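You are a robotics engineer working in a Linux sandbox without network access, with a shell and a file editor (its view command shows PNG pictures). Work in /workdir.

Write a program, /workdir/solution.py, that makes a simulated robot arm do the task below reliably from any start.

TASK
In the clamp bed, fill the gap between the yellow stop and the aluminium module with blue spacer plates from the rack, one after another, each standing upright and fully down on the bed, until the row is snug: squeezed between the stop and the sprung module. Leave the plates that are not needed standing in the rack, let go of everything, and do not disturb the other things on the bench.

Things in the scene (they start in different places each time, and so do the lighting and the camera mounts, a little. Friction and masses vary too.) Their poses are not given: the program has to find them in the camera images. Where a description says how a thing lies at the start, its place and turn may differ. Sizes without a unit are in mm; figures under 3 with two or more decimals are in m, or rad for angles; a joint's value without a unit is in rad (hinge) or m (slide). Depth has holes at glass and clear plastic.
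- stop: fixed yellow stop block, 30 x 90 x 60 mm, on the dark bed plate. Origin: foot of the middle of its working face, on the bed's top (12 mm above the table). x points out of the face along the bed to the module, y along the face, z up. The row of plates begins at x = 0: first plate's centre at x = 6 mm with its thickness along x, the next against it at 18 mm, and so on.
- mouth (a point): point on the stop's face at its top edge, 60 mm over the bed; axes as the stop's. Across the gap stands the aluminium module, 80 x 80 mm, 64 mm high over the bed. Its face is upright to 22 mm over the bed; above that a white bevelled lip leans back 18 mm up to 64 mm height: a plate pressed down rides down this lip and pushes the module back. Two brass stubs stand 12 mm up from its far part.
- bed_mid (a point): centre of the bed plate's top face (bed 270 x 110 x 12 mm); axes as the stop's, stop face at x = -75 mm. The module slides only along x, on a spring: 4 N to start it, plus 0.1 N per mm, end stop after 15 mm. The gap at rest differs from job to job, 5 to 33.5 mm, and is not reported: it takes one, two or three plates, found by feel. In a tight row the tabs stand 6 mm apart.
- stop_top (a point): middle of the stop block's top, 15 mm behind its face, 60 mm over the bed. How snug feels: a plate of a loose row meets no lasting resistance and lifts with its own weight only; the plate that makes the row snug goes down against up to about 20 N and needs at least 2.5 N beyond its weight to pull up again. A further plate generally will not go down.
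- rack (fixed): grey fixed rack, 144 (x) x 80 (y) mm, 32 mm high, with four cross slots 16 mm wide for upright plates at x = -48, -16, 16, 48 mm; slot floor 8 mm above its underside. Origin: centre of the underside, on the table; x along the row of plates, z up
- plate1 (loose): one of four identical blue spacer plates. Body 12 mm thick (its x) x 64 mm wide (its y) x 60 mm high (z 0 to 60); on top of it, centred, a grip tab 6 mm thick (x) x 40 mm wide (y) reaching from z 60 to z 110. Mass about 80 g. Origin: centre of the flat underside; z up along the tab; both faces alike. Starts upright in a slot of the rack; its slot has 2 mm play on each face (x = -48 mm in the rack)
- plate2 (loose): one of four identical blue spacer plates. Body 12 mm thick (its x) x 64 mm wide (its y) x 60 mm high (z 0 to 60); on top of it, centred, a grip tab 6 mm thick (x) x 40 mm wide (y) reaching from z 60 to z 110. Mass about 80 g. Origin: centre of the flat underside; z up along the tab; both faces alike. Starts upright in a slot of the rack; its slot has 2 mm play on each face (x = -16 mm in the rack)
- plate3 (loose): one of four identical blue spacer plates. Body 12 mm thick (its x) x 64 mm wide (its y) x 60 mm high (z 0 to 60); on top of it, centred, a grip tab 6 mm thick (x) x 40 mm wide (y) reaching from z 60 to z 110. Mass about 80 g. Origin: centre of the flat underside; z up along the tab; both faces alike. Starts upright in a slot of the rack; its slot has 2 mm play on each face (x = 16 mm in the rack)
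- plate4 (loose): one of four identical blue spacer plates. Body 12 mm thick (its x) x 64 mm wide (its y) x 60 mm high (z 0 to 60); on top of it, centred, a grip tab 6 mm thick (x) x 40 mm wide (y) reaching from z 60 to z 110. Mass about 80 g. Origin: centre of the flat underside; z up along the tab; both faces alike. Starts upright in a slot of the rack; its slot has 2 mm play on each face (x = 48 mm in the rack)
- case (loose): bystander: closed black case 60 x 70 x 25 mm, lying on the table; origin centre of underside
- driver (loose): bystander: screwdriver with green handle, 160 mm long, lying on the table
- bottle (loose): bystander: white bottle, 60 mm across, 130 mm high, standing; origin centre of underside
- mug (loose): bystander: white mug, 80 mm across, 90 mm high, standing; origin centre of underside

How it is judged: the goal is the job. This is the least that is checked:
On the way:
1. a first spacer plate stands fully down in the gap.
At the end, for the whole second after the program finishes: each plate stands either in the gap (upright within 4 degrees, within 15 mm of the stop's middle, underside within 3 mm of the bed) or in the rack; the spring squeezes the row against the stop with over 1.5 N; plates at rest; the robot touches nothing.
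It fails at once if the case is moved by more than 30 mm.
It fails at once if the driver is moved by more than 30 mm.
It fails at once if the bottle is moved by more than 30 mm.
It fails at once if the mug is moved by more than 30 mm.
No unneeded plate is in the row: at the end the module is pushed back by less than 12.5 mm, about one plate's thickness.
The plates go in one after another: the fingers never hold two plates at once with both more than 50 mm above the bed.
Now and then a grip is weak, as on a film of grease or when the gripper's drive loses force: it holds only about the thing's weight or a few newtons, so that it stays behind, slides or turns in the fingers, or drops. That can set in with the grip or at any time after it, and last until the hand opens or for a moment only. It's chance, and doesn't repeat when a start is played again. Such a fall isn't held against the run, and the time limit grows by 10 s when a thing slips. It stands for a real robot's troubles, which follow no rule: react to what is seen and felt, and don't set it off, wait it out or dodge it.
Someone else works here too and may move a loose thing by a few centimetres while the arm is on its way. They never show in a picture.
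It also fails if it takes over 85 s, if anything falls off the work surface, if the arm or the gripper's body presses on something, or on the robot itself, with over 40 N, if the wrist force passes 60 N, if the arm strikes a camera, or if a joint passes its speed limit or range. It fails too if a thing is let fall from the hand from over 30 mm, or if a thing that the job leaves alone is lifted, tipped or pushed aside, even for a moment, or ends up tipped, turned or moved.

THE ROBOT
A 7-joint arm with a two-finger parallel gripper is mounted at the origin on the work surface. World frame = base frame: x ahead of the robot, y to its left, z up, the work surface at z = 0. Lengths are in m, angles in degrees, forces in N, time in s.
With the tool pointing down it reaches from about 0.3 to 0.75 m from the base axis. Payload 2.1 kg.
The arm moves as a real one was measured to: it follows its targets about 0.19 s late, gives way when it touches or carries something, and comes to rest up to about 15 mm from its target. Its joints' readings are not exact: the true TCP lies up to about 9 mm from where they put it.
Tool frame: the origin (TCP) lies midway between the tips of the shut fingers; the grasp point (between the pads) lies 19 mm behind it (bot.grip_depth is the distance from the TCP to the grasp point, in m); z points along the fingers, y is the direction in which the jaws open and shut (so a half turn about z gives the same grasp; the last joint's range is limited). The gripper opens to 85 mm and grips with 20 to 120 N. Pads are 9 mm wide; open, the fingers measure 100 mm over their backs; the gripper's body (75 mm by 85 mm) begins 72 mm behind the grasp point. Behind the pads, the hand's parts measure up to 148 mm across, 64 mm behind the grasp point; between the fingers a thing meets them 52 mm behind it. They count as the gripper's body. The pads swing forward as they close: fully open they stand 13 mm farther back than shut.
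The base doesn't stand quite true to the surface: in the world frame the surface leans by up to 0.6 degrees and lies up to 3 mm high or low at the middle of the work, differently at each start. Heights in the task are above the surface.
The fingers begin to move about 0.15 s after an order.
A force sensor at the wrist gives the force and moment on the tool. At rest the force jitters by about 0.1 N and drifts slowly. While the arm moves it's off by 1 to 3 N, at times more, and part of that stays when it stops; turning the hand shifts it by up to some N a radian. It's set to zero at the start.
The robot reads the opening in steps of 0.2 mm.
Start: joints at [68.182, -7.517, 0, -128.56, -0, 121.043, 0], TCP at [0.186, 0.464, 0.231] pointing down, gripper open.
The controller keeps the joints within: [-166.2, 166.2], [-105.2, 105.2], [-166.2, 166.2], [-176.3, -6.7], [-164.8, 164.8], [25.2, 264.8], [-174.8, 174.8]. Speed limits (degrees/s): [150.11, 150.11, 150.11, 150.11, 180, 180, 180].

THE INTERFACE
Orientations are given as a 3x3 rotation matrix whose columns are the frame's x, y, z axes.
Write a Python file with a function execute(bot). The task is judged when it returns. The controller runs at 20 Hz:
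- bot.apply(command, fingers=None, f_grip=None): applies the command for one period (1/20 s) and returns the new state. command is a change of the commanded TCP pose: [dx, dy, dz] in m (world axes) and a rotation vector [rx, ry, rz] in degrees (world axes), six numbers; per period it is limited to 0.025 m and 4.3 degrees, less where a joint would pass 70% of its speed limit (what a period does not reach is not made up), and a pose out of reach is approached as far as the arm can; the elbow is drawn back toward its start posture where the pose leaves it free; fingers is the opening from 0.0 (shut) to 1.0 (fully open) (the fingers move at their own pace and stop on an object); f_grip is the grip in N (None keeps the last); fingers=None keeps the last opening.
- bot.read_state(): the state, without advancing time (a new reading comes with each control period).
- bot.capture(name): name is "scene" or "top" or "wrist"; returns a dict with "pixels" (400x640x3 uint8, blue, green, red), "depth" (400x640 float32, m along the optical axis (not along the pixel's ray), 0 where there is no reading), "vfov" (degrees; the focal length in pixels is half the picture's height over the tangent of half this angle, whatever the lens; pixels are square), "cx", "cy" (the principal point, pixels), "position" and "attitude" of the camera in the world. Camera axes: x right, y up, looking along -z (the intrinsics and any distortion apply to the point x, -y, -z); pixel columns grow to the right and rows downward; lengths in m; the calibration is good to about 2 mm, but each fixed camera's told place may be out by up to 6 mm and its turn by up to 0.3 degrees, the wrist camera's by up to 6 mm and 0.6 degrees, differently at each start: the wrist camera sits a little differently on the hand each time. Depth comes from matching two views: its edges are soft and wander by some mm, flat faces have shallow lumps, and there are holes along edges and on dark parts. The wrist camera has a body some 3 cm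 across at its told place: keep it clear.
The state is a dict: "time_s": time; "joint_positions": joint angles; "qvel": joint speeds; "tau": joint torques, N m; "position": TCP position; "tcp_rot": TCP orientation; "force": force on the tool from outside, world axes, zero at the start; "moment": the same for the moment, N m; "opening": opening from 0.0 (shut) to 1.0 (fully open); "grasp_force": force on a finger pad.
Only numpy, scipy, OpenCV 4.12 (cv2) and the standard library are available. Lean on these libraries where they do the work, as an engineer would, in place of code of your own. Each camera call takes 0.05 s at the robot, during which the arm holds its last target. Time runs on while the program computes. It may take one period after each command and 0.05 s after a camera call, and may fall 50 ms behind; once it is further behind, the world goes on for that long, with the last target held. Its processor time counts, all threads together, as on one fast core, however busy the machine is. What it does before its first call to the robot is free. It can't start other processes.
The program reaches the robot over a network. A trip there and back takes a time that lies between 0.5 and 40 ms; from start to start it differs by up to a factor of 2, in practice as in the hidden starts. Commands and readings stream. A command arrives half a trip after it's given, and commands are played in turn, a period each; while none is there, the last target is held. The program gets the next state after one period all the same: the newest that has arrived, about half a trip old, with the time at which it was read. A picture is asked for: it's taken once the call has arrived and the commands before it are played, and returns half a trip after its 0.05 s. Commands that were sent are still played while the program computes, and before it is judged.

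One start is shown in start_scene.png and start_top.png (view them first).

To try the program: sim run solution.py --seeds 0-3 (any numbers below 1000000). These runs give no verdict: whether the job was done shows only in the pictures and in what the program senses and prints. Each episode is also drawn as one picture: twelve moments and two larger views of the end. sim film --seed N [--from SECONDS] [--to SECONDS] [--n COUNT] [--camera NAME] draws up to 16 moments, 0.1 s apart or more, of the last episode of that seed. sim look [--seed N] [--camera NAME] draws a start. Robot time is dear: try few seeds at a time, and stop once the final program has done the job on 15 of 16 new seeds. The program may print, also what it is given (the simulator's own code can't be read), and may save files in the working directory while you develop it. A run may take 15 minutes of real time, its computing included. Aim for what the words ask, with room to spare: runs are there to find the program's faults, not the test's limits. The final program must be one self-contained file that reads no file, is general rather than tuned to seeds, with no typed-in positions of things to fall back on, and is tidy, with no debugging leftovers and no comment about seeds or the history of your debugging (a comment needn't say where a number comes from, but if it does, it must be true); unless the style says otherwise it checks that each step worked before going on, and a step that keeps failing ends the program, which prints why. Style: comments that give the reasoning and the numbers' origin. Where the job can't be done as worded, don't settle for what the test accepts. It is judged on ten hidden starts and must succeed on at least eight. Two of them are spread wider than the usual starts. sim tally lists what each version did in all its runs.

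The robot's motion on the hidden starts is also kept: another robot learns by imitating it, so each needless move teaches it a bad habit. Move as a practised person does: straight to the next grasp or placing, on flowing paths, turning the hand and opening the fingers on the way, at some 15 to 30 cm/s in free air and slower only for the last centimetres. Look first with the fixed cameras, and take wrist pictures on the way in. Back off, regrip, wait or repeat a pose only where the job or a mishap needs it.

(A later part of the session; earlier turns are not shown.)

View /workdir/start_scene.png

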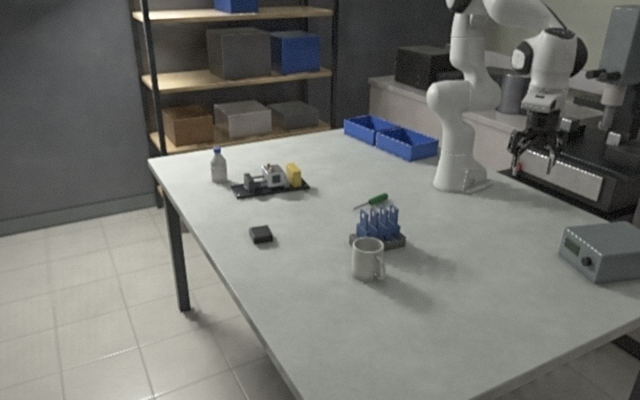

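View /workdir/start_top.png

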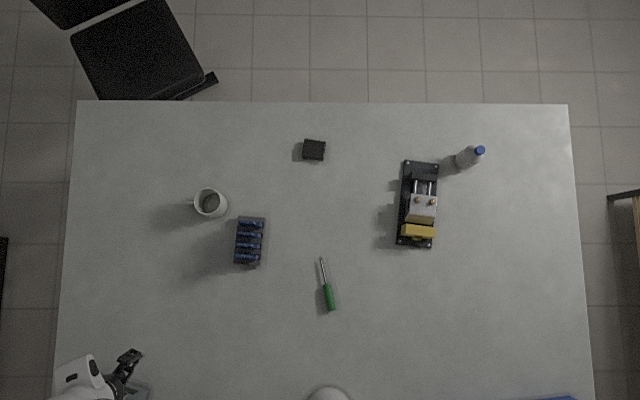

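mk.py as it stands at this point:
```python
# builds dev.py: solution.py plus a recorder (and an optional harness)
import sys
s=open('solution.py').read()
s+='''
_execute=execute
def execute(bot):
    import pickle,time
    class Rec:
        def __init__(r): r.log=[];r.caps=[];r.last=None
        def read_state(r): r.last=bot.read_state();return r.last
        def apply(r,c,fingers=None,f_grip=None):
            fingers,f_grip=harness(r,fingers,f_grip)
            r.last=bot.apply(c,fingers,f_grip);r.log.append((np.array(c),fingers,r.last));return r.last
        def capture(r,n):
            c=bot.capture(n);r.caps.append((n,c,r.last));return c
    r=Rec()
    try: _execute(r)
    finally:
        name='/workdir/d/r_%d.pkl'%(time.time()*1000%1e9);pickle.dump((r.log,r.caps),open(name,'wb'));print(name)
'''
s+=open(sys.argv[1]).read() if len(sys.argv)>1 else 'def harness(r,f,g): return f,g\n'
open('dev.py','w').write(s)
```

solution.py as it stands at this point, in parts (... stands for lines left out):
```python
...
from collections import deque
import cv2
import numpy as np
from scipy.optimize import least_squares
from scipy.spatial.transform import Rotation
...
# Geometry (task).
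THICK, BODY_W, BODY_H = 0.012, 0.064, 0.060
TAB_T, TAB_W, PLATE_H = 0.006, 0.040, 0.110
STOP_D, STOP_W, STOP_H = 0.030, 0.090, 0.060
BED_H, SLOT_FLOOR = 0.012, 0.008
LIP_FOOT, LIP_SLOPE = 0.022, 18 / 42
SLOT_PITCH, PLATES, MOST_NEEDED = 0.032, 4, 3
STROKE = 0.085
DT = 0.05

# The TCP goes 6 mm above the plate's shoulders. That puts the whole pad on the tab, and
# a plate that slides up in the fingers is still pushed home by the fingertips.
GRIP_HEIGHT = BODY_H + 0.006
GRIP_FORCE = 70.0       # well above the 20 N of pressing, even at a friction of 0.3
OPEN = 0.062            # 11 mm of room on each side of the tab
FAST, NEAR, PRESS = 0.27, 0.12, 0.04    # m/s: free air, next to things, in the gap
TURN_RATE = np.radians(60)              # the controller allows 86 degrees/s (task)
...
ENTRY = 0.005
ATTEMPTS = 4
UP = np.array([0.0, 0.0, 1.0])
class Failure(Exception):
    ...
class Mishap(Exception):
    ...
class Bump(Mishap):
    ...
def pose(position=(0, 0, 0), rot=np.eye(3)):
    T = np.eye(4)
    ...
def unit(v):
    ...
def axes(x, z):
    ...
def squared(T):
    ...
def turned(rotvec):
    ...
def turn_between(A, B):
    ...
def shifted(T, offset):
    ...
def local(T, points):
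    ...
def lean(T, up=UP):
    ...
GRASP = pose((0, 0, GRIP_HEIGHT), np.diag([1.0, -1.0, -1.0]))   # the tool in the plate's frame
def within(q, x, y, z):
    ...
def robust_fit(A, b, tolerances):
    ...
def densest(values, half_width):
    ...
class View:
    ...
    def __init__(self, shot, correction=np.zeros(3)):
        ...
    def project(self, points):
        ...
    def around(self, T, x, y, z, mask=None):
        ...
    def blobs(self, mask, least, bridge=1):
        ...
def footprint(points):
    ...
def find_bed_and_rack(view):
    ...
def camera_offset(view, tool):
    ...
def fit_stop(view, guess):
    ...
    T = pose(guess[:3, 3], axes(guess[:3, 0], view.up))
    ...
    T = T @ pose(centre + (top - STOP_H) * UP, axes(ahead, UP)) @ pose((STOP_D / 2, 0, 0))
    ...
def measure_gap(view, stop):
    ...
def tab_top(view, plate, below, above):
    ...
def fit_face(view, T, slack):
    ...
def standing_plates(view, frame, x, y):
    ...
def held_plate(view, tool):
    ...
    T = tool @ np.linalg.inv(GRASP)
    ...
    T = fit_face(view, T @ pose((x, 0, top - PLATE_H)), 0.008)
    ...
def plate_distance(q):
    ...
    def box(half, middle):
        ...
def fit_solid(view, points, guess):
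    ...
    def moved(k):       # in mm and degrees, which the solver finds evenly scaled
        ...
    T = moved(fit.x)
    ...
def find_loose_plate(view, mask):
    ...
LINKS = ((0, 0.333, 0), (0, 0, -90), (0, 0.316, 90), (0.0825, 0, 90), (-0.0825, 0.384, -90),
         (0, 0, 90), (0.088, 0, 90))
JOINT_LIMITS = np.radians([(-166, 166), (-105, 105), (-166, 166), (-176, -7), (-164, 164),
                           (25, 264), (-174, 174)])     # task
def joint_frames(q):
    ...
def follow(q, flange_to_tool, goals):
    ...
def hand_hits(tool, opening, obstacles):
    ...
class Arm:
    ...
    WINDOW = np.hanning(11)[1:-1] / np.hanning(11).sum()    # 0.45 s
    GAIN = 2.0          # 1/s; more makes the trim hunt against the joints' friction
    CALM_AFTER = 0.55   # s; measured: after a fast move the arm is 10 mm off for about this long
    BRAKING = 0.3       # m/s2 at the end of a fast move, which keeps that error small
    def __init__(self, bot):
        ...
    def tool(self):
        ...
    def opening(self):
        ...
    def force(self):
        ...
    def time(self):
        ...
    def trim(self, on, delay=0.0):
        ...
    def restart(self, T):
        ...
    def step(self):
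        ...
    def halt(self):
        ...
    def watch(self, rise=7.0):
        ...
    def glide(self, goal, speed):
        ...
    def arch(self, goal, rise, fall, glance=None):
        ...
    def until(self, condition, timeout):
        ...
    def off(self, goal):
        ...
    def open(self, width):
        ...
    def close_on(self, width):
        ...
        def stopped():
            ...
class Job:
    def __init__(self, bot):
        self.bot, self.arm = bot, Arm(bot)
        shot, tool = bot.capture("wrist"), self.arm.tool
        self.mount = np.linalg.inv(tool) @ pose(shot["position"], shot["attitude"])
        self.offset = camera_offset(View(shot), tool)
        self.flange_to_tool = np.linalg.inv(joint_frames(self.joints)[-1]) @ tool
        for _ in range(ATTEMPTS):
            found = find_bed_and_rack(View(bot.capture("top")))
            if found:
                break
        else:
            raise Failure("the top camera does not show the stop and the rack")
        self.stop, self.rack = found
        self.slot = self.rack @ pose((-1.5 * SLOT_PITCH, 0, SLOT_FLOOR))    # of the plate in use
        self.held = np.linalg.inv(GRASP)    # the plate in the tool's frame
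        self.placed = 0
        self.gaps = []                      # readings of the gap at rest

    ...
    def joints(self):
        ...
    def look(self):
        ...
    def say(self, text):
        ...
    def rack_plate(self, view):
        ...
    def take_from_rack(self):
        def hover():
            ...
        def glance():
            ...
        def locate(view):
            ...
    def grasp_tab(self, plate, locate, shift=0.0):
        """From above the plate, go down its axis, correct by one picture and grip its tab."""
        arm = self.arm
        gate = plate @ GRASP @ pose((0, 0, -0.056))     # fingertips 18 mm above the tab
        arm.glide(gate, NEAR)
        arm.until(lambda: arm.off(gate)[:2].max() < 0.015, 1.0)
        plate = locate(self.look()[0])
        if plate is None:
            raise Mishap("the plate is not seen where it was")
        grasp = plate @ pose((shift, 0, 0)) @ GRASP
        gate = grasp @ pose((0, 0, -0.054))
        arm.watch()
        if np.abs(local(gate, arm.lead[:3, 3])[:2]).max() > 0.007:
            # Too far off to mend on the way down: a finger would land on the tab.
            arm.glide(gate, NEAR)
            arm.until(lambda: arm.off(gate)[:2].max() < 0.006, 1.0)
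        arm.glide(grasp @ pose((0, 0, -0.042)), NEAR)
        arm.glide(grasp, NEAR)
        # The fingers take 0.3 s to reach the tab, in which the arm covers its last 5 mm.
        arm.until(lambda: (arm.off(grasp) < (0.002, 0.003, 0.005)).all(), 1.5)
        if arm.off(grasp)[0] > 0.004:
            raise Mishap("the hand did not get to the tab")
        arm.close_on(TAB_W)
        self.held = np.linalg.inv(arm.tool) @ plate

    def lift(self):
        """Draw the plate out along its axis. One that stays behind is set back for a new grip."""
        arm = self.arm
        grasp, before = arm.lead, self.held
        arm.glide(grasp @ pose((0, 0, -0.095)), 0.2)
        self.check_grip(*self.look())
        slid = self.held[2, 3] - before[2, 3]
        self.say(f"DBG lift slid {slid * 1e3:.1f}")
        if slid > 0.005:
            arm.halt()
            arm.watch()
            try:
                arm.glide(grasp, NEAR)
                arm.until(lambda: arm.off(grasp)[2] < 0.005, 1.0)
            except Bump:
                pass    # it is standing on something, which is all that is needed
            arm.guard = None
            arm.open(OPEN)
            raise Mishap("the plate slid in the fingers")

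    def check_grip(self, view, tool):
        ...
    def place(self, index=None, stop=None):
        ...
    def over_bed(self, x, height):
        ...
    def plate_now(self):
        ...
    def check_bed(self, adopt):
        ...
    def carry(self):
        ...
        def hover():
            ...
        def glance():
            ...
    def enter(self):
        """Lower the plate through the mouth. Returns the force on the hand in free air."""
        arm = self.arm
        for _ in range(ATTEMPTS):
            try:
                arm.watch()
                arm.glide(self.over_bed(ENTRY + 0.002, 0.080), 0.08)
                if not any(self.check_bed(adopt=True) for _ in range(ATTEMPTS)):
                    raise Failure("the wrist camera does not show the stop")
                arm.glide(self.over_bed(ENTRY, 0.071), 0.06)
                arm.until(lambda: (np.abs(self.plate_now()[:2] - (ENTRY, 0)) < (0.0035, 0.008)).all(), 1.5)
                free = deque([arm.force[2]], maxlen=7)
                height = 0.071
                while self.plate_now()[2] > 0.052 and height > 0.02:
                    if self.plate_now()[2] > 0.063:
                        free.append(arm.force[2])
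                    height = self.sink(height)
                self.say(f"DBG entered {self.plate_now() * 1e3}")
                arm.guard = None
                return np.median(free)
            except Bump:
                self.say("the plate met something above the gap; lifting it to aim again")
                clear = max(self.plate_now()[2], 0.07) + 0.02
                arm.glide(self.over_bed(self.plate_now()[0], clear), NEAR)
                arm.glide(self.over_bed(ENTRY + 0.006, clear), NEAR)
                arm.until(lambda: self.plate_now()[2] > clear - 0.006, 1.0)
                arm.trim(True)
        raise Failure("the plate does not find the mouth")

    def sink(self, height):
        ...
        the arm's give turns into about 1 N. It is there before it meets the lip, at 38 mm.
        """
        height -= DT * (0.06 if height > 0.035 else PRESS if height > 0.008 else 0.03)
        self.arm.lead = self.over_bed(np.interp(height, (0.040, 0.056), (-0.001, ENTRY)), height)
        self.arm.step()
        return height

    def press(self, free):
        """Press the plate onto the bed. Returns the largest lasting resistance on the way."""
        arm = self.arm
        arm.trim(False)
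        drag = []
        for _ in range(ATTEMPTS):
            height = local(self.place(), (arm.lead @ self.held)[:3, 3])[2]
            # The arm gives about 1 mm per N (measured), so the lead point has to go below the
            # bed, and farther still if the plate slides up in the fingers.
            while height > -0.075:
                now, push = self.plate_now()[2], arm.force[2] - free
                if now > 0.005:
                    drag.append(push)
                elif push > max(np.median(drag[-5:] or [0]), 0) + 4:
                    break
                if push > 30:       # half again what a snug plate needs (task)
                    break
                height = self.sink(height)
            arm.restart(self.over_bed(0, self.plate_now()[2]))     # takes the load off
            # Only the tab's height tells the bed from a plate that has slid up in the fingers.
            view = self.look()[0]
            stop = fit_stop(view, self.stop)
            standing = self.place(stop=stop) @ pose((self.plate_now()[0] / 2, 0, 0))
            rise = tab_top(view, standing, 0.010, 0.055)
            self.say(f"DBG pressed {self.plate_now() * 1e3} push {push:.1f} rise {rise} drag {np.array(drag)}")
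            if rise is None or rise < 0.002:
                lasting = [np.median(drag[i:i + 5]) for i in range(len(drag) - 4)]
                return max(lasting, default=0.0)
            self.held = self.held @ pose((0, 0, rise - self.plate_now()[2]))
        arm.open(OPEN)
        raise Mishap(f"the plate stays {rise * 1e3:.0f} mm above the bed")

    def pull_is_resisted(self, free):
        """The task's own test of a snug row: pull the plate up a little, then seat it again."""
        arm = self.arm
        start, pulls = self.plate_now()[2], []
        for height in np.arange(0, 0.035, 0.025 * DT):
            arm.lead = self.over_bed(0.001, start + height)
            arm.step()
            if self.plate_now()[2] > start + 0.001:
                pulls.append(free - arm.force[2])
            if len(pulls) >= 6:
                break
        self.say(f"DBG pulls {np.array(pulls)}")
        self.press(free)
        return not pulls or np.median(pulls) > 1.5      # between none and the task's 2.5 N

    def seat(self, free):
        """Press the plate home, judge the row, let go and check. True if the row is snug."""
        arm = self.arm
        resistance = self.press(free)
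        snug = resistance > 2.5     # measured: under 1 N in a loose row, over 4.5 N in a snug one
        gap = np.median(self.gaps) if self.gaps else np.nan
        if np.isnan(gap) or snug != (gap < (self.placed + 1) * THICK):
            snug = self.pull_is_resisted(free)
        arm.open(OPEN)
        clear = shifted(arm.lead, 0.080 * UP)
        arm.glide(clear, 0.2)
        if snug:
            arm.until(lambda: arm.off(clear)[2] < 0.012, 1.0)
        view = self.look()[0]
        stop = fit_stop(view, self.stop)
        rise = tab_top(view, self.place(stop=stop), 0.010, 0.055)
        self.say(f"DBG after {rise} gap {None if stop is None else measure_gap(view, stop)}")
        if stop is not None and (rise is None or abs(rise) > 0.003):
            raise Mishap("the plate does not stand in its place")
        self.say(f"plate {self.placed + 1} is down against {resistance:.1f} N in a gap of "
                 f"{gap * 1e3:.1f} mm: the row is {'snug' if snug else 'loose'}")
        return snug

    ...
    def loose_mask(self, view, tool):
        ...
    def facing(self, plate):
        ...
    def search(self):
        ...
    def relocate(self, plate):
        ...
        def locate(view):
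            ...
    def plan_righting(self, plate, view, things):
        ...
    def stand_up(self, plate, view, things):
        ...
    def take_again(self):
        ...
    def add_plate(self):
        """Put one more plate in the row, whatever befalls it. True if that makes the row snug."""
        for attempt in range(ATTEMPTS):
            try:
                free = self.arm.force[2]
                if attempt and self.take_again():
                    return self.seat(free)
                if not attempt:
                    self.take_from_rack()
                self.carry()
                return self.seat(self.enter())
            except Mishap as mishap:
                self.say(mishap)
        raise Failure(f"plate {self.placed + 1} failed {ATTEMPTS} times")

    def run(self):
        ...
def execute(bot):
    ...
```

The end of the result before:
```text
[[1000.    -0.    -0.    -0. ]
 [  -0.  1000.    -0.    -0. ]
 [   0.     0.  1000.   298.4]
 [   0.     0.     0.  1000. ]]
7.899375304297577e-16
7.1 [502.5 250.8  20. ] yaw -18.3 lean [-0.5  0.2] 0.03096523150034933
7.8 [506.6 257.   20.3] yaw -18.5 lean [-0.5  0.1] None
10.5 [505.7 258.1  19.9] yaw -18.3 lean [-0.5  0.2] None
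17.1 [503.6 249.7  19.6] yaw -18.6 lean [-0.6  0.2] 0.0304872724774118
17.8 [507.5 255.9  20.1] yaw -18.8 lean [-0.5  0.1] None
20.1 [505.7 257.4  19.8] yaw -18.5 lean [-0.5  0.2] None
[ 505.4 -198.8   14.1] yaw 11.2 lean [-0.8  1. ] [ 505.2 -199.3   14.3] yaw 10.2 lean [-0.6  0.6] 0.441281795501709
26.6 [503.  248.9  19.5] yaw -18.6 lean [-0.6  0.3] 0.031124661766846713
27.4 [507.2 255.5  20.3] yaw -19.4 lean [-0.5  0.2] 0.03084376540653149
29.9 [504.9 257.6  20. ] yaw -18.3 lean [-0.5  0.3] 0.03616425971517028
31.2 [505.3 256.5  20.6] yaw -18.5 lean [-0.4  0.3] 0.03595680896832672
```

```bash
cd /workdir; python3 - <<'E'
s=open('solution.py').read()
def rep(a,b):
    global s
    assert s.count(a)==1,a
    s=s.replace(a,b)
rep('''                free = self.arm.force[2]
                if attempt and self.take_again():
                    return self.seat(free)
                if not attempt:
                    self.take_from_rack()
                self.carry()
                return self.seat(self.enter())
''','''                if not attempt:
                    self.take_from_rack()
                elif self.take_again():
                    return self.seat()
                self.carry()
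                self.enter()
                return self.seat()
''')
rep('''        arm.close_on(TAB_W)
''','''        self.free = arm.force[2] - WEIGHT
        arm.close_on(TAB_W)
''')
rep("STROKE = 0.085\n","WEIGHT = 0.8\nSTROKE = 0.085\n")
rep('''        self.placed = 0
''','''        self.free = 0.0                     # the vertical force with the plate touching nothing
        self.placed = 0
''')
rep("through the mouth. Returns the force on the hand in free air.","through the mouth.")
rep('''                arm.guard = None
                return np.median(free)''','''                arm.guard, self.free = None, np.median(free)
                return''')
s=s.replace("(self, free)","(self)").replace("self.press(free)","self.press()").replace("resisted(free)","resisted()").replace("arm.force[2] - free","arm.force[2] - self.free").replace("append(free - arm","append(self.free - arm")
open('solution.py','w').write(s)
E
python3 mk.py; sim run dev.py --seeds 2-5
```

```text
seed 2: ran (22.88 s)
  peaks (forces smoothed over 0.04 s; joint_speed as a share of its limit): {'wrist_N': 11.38, 'joint_speed': 0.22}
  printed:
      5.4 s: DBG held True [-2.1  0.  -1.8] [ 0.  -0.6  0.1] grip 70
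      5.4 s: DBG lift slid -0.3
      7.2 s: DBG held True [-2.1  0.  -1.7] [-0.  -0.2  0.2] grip 70
      7.2 s: DBG stop [ 2.4 -8.5  3.5] [ 0.7 -0.7 -1. ] gap 0.023884401094948188
      7.9 s: DBG held True [-2.   0.  -1.7] [ 0.  -0.3  0.2] grip 70
      7.9 s: DBG stop [ 0.8  5.5 -0.2] [ 0.1  0.  -0.4] gap 0.023431561986393696
      9.2 s: DBG entered [ 1.1  1.9 51.6]
     10.4 s: DBG pressed [-0.2  1.3 -1. ] push 16.3 rise -0.00018561057290279737 drag [-0.4 -1.1  0.1  0.1  0.7  0.7  0.2 -0.2 -0.1 -0.   0.5  0.5  0.1  0.2  0.2  0.4  0.   0.9  1.  -0.1  0.   0.4]
     11.1 s: DBG after -0.00025883361509415614 gap 0.023908976301729192
     11.1 s: plate 1 is down against 0.4 N in a gap of 23.7 mm: the row is loose
     15.3 s: DBG held True [-2.4  0.  -1.2] [ 0.   0.1 -0.4] grip 70
     15.3 s: DBG lift slid -0.3
     17.1 s: DBG held True [-2.4  0.  -1.2] [ 0.   0.2 -0.1] grip 70
     17.1 s: DBG stop [-1.2 -7.1 -0.1] [-0.2 -0.1  1. ] gap 0.024139837833945094
     17.9 s: DBG held True [-2.3 -0.  -1.3] [-0.   0.1  0.1] grip 70
     17.9 s: DBG stop [ 0.2 -0.2 -0.3] [-0.  -0.   0.2] gap 0.023557569342185565
     19.1 s: DBG entered [ 1.   0.7 48.6]
     20.4 s: DBG pressed [-0.2  1.3 -0.6] push 20.4 rise -4.0573780724084685e-08 drag [-0.6 -0.5  0.1 -0.1  0.1 -0.1 -0.2 -0.3 -0.4 -0.5 -0.4  4.6  2.1  2.3  2.6  2.8  2.4  2.3  1.9  2.4  2.8  2.2  2. ]
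     21.5 s: DBG after 6.0036220920128835e-05 gap 0.024098861002563567
     21.5 s: plate 2 is down against 2.6 N in a gap of 23.7 mm: the row is snug
    /workdir/d/r_216409144.pkl
seed 3: ran (11.48 s)
  peaks (forces smoothed over 0.04 s; joint_speed as a share of its limit): {'wrist_N': 11.16, 'joint_speed': 0.24}
  printed:
      3.9 s: DBG held True [-0.4  0.  -1.1] [-0.  -0.2  0.2] grip 70
      3.9 s: DBG lift slid -0.5
      5.8 s: DBG held True [-0.4  0.  -1. ] [ 0.  -0.2  0.1] grip 70
      5.8 s: DBG stop [ 8.  -7.1  1.2] [-0.5 -1.2 -1.7] gap 0.00882028522741245
      6.5 s: DBG held True [-0.4 -0.  -1. ] [ 0.  -0.2 -0.1] grip 70
      6.5 s: DBG stop [-3.3 -1.6 -1.2] [-0.2  0.1 -0.1] gap 0.008714397386910903
      7.5 s: DBG entered [ 3.7 -0.9 50.9]
      8.9 s: DBG pressed [ 0.8  2.7 -0.2] push 18.9 rise 0.0005186076090181874 drag [-0.5  0.4  0.2 -0.1 -0.1  0.4  0.3  3.   5.1  5.5  5.4  5.4  5.8  5.7  5.7  6.7  6.2  6.5  3.2  4.   3.5  4.   4.1  3.6  3.3]
     10.1 s: DBG after 0.00038016371052905507 gap 0.012804712610961482
     10.1 s: plate 1 is down against 6.2 N in a gap of 8.8 mm: the row is snug
    /workdir/d/r_216359416.pkl
seed 4: ran (27.07 s, 0.06 s of it while the program computed)
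  peaks (forces smoothed over 0.04 s; joint_speed as a share of its limit): {'wrist_N': 34.17, 'joint_speed': 0.21}
  printed:
      6.0 s: DBG held True [-4.   0.  -4.5] [-0.   0.4 -0.2] grip 70
      6.0 s: DBG lift slid -0.1
      7.9 s: DBG held True [-3.9  0.  -4.4] [-0.   0.6 -0.3] grip 70
      7.9 s: DBG stop [10.3 -8.   5.8] [-0.2 -0.3 -2.5] gap 0.020296085590360054
      8.6 s: DBG held True [-3.9 -0.  -4.4] [-0.   0.6  0. ] grip 70
      8.6 s: DBG stop [ 2.2  6.5 -0.1] [ 0.1 -0.  -0.3] gap None
      9.7 s: DBG entered [ 3.5  0.5 51.1]
     10.9 s: DBG pressed [ 0.5 -0.6 -0.3] push 6.1 rise 0.04444944574748576 drag [ 0.3  0.4  0.3 -0.1 -0.1 -0.2  0.2 -0.3 -0.5 -0.3  0.2 -0.3 -0.5 -0.9 -0.4 -0.5 -0.6 -0.1 -0.8 -0.4 -0.4]
     12.5 s: DBG pressed [ 3.4  0.8 43.8] push 32.0 rise 0.04409463830348122 drag [ 0.3  0.4  0.3 -0.1 -0.1 -0.2  0.2 -0.3 -0.5 -0.3  0.2 -0.3 -0.5 -0.9 -0.4 -0.5 -0.6 -0.1 -0.8 -0.4 -0.4  6.1  5.1  5.3  3.7  4.4  4.7  5.1  5.8  5.9  5.9  7.2  8.2 10.2 11.5 12.9 14.4 15.8 17.3
     18.8 20.1 21.6 22.7 24.  25.3 26.2 27.1 28.6 29.8 29.6 32. ]
     12.5 s: DBG pressed [ 3.4  0.8 44.1] push 32.0 rise 0.04415589096759352 drag [ 0.3  0.4  0.3 -0.1 -0.1 -0.2  0.2 -0.3 -0.5 -0.3  0.2 -0.3 -0.5 -0.9 -0.4 -0.5 -0.6 -0.1 -0.8 -0.4 -0.4  6.1  5.1  5.3  3.7  4.4  4.7  5.1  5.8  5.9  5.9  7.2  8.2 10.2 11.5 12.9 14.4 15.8 17.3
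     18.8 20.1 21.6 22.7 24.  25.3 26.2 27.1 28.6 29.8 29.6 32.  32. ]
     12.5 s: DBG pressed [ 3.4  0.8 44.2] push 32.0 rise 0.04411211177273748 drag [ 0.3  0.4  0.3 -0.1 -0.1 -0.2  0.2 -0.3 -0.5 -0.3  0.2 -0.3 -0.5 -0.9 -0.4 -0.5 -0.6 -0.1 -0.8 -0.4 -0.4  6.1  5.1  5.3  3.7  4.4  4.7  5.1  5.8  5.9  5.9  7.2  8.2 10.2 11.5 12.9 14.4 15.8 17.3
     18.8 20.1 21.6 22.7 24.  25.3 26.2 27.1 28.6 29.8 29.6 32.  32.  32. ]
     12.9 s: the plate stays 44 mm above the bed
     14.1 s: DBG search (array([506.4, 267.9,  18.5]), array([-5.7,  1.3, 99.8]), array([ 95.7, -28.5,   5.8]))
     14.6 s: DBG relocate 0.84 [-5.2 -0.2 -0.3] [0.4 2.8 3.6]
     16.8 s: DBG pressed [ 4.9  0.9 -7.5] push 4.6 rise 0.0002808701728542612 drag []
     17.5 s: DBG after 0.052727912773804356 gap None
     17.5 s: the plate does not stand in its place
     18.5 s: DBG search (array([509.7, 266.7,  18.7]), array([-8.5,  3. , 99.6]), array([ 94.8, -30.5,   9. ]))
     19.0 s: DBG relocate 0.88 [-7.9 -1.9  0.1] [0.6 4.2 2.3]
     21.0 s: DBG pressed [ 6.6  1.7 -0.6] push 5.3 rise 0.00022359221897244597 drag []
     21.7 s: DBG after 0.05436712637540854 gap None
     21.7 s: the plate does not stand in its place
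     22.7 s: DBG search (array([507.2, 272.4,  18.4]), array([-5.8, -1.3, 99.8]), array([ 96. , -27.6,   5.3]))
     23.2 s: DBG relocate 0.72 [-0.1 -1.8 -0.3] [-1.6  0.4  0.3]
     25.0 s: DBG pressed [10.9  4.  -0.2] push 4.3 rise 0.0002124782521191887 drag []
     25.7 s: DBG after 0.0491065239533718 gap None
     25.7 s: the plate does not stand in its place
    Stopped: plate 1 failed 4 times
    /workdir/d/r_216435091.pkl
seed 5: ran (38.78 s, 0.28 s of it while the program computed)
  peaks (forces smoothed over 0.04 s; joint_speed as a share of its limit): {'wrist_N': 6.76, 'joint_speed': 0.33}
  printed:
      4.5 s: DBG held True [-2.2  0.  -5. ] [ 0.   0.7 -1.7] grip 70
      4.5 s: DBG lift slid -0.1
      6.4 s: DBG held True [-2.2  0.  -5. ] [ 0.   0.6 -1.2] grip 70
      6.4 s: DBG stop [11.6 -2.7  0.9] [ 0.2 -0.5 -1.2] gap 0.033525791869677024
      7.1 s: DBG held True [-2.3  0.  -5. ] [ 0.   0.6 -1.5] grip 70
      7.1 s: DBG stop [-2.4 -7.7 -0.3] [-0.1  0.1  0.7] gap None
      8.1 s: DBG entered [ 3.1 -0.5 51. ]
      9.4 s: DBG pressed [ 0.2  1.3 -0.1] push 5.0 rise 0.0004673371794851472 drag [ 0.3 -0.  -0.3 -0.1  0.4 -0.6  0.3  0.5  0.2  0.6  0.3 -0.2  0.2  0.7  0.7  0.9  0.9  0.6  0.2  0.8  0.5  0.6]
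     10.1 s: DBG after 0.049962285389191105 gap 0.03419366722505073
     10.1 s: the plate does not stand in its place
     11.2 s: DBG search None
     12.6 s: DBG search (array([ 530. , -191.5,   12.3]), array([-5.1, -2.7, 99.8]), array([-98.7,  15.5,  -4.6]))
     13.9 s: DBG relocate 0.87 [-1.3 -2.   0.3] [-2.   0.3  2. ]
     15.8 s: DBG pressed [ 3.5  1.6 -0.9] push 4.8 rise -8.791647338148023e-05 drag []
     16.5 s: DBG after -0.00011216908381803115 gap 0.03415006657555791
     16.5 s: plate 1 is down against 0.0 N in a gap of 33.5 mm: the row is loose
     20.8 s: DBG held True [-2.   0.  -1.1] [ 0.  -0.3  0.2] grip 70
     20.8 s: DBG lift slid -0.1
     22.7 s: DBG held True [-1.8  0.  -1.1] [ 0.   0.1 -0.5] grip 70
     22.7 s: DBG stop [2.3 6.9 0.3] [ 0.1 -0.1  0. ] gap 0.03375506403222203
     23.5 s: DBG held True [-1.9  0.  -1.1] [ 0.   0.1 -0.5] grip 70
     23.5 s: DBG stop [-0.5 -0.5 -0.1] [-0.   0.   0.2] gap 0.03311254123047254
     24.5 s: DBG entered [ 2.1 -0.  51. ]
     25.8 s: DBG pressed [ 1.2  1.1 -0.5] push 4.5 rise -2.7300457210624463e-05 drag [-1.1 -0.9 -0.7 -0.3 -0.3 -0.2 -0.1  0.1  0.   0.1  0.7  0.4 -0.1  0.9 -0.1  0.3  0.2 -0.1  0.4  0.5 -0.1 -0.3]
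     26.5 s: DBG after -0.00017058891449583946 gap 0.033709576210926684
     26.5 s: plate 2 is down against 0.4 N in a gap of 33.5 mm: the row is loose
     30.8 s: DBG held True [-3.3  0.  -0.6] [ 0.  -2.1  0.4] grip 23
     30.8 s: DBG lift slid 0.2
     32.7 s: DBG held True [-4.1  0.  -0.1] [ 0.  -3.1  0.4] grip 24
     32.7 s: DBG stop [2.6 7.3 0.4] [ 0.1 -0.1 -0.1] gap 0.03429371443650383
     33.5 s: DBG held True [-4.1  0.  -0.2] [ 0.  -3.3  0.7] grip 24
     33.5 s: DBG stop [-0.4 -0.2  0. ] [-0.1 -0.   0.3] gap 0.03429585067775559
     34.5 s: DBG entered [ 1.9  0.2 51. ]
     36.2 s: DBG pressed [ 3.1  0.6 -9.1] push 8.7 rise 4.442905366122685e-06 drag [ 0.  -0.3 -0.6 -0.5 -0.4 -0.1 -0.5 -0.4  0.4  1.4  1.4  2.5  2.3  3.1  2.2  2.4  2.4  3.4  5.1  5.4  5.   5.2  5.3  6.5  3.9  3.1  2.7  3. ]
     37.4 s: DBG after -0.00043269797408569677 gap 0.036051173566069065
     37.4 s: plate 3 is down against 5.3 N in a gap of 33.8 mm: the row is snug
    /workdir/d/r_216468755.pkl
seed 2 drawn, picture: /workdir/pics/film_16_2.png
seed 3 drawn, picture: /workdir/pics/film_16_3.png
seed 4 drawn, picture: /workdir/pics/film_16_4.png
seed 5 drawn, picture: /workdir/pics/film_16_5.png
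4 run
```

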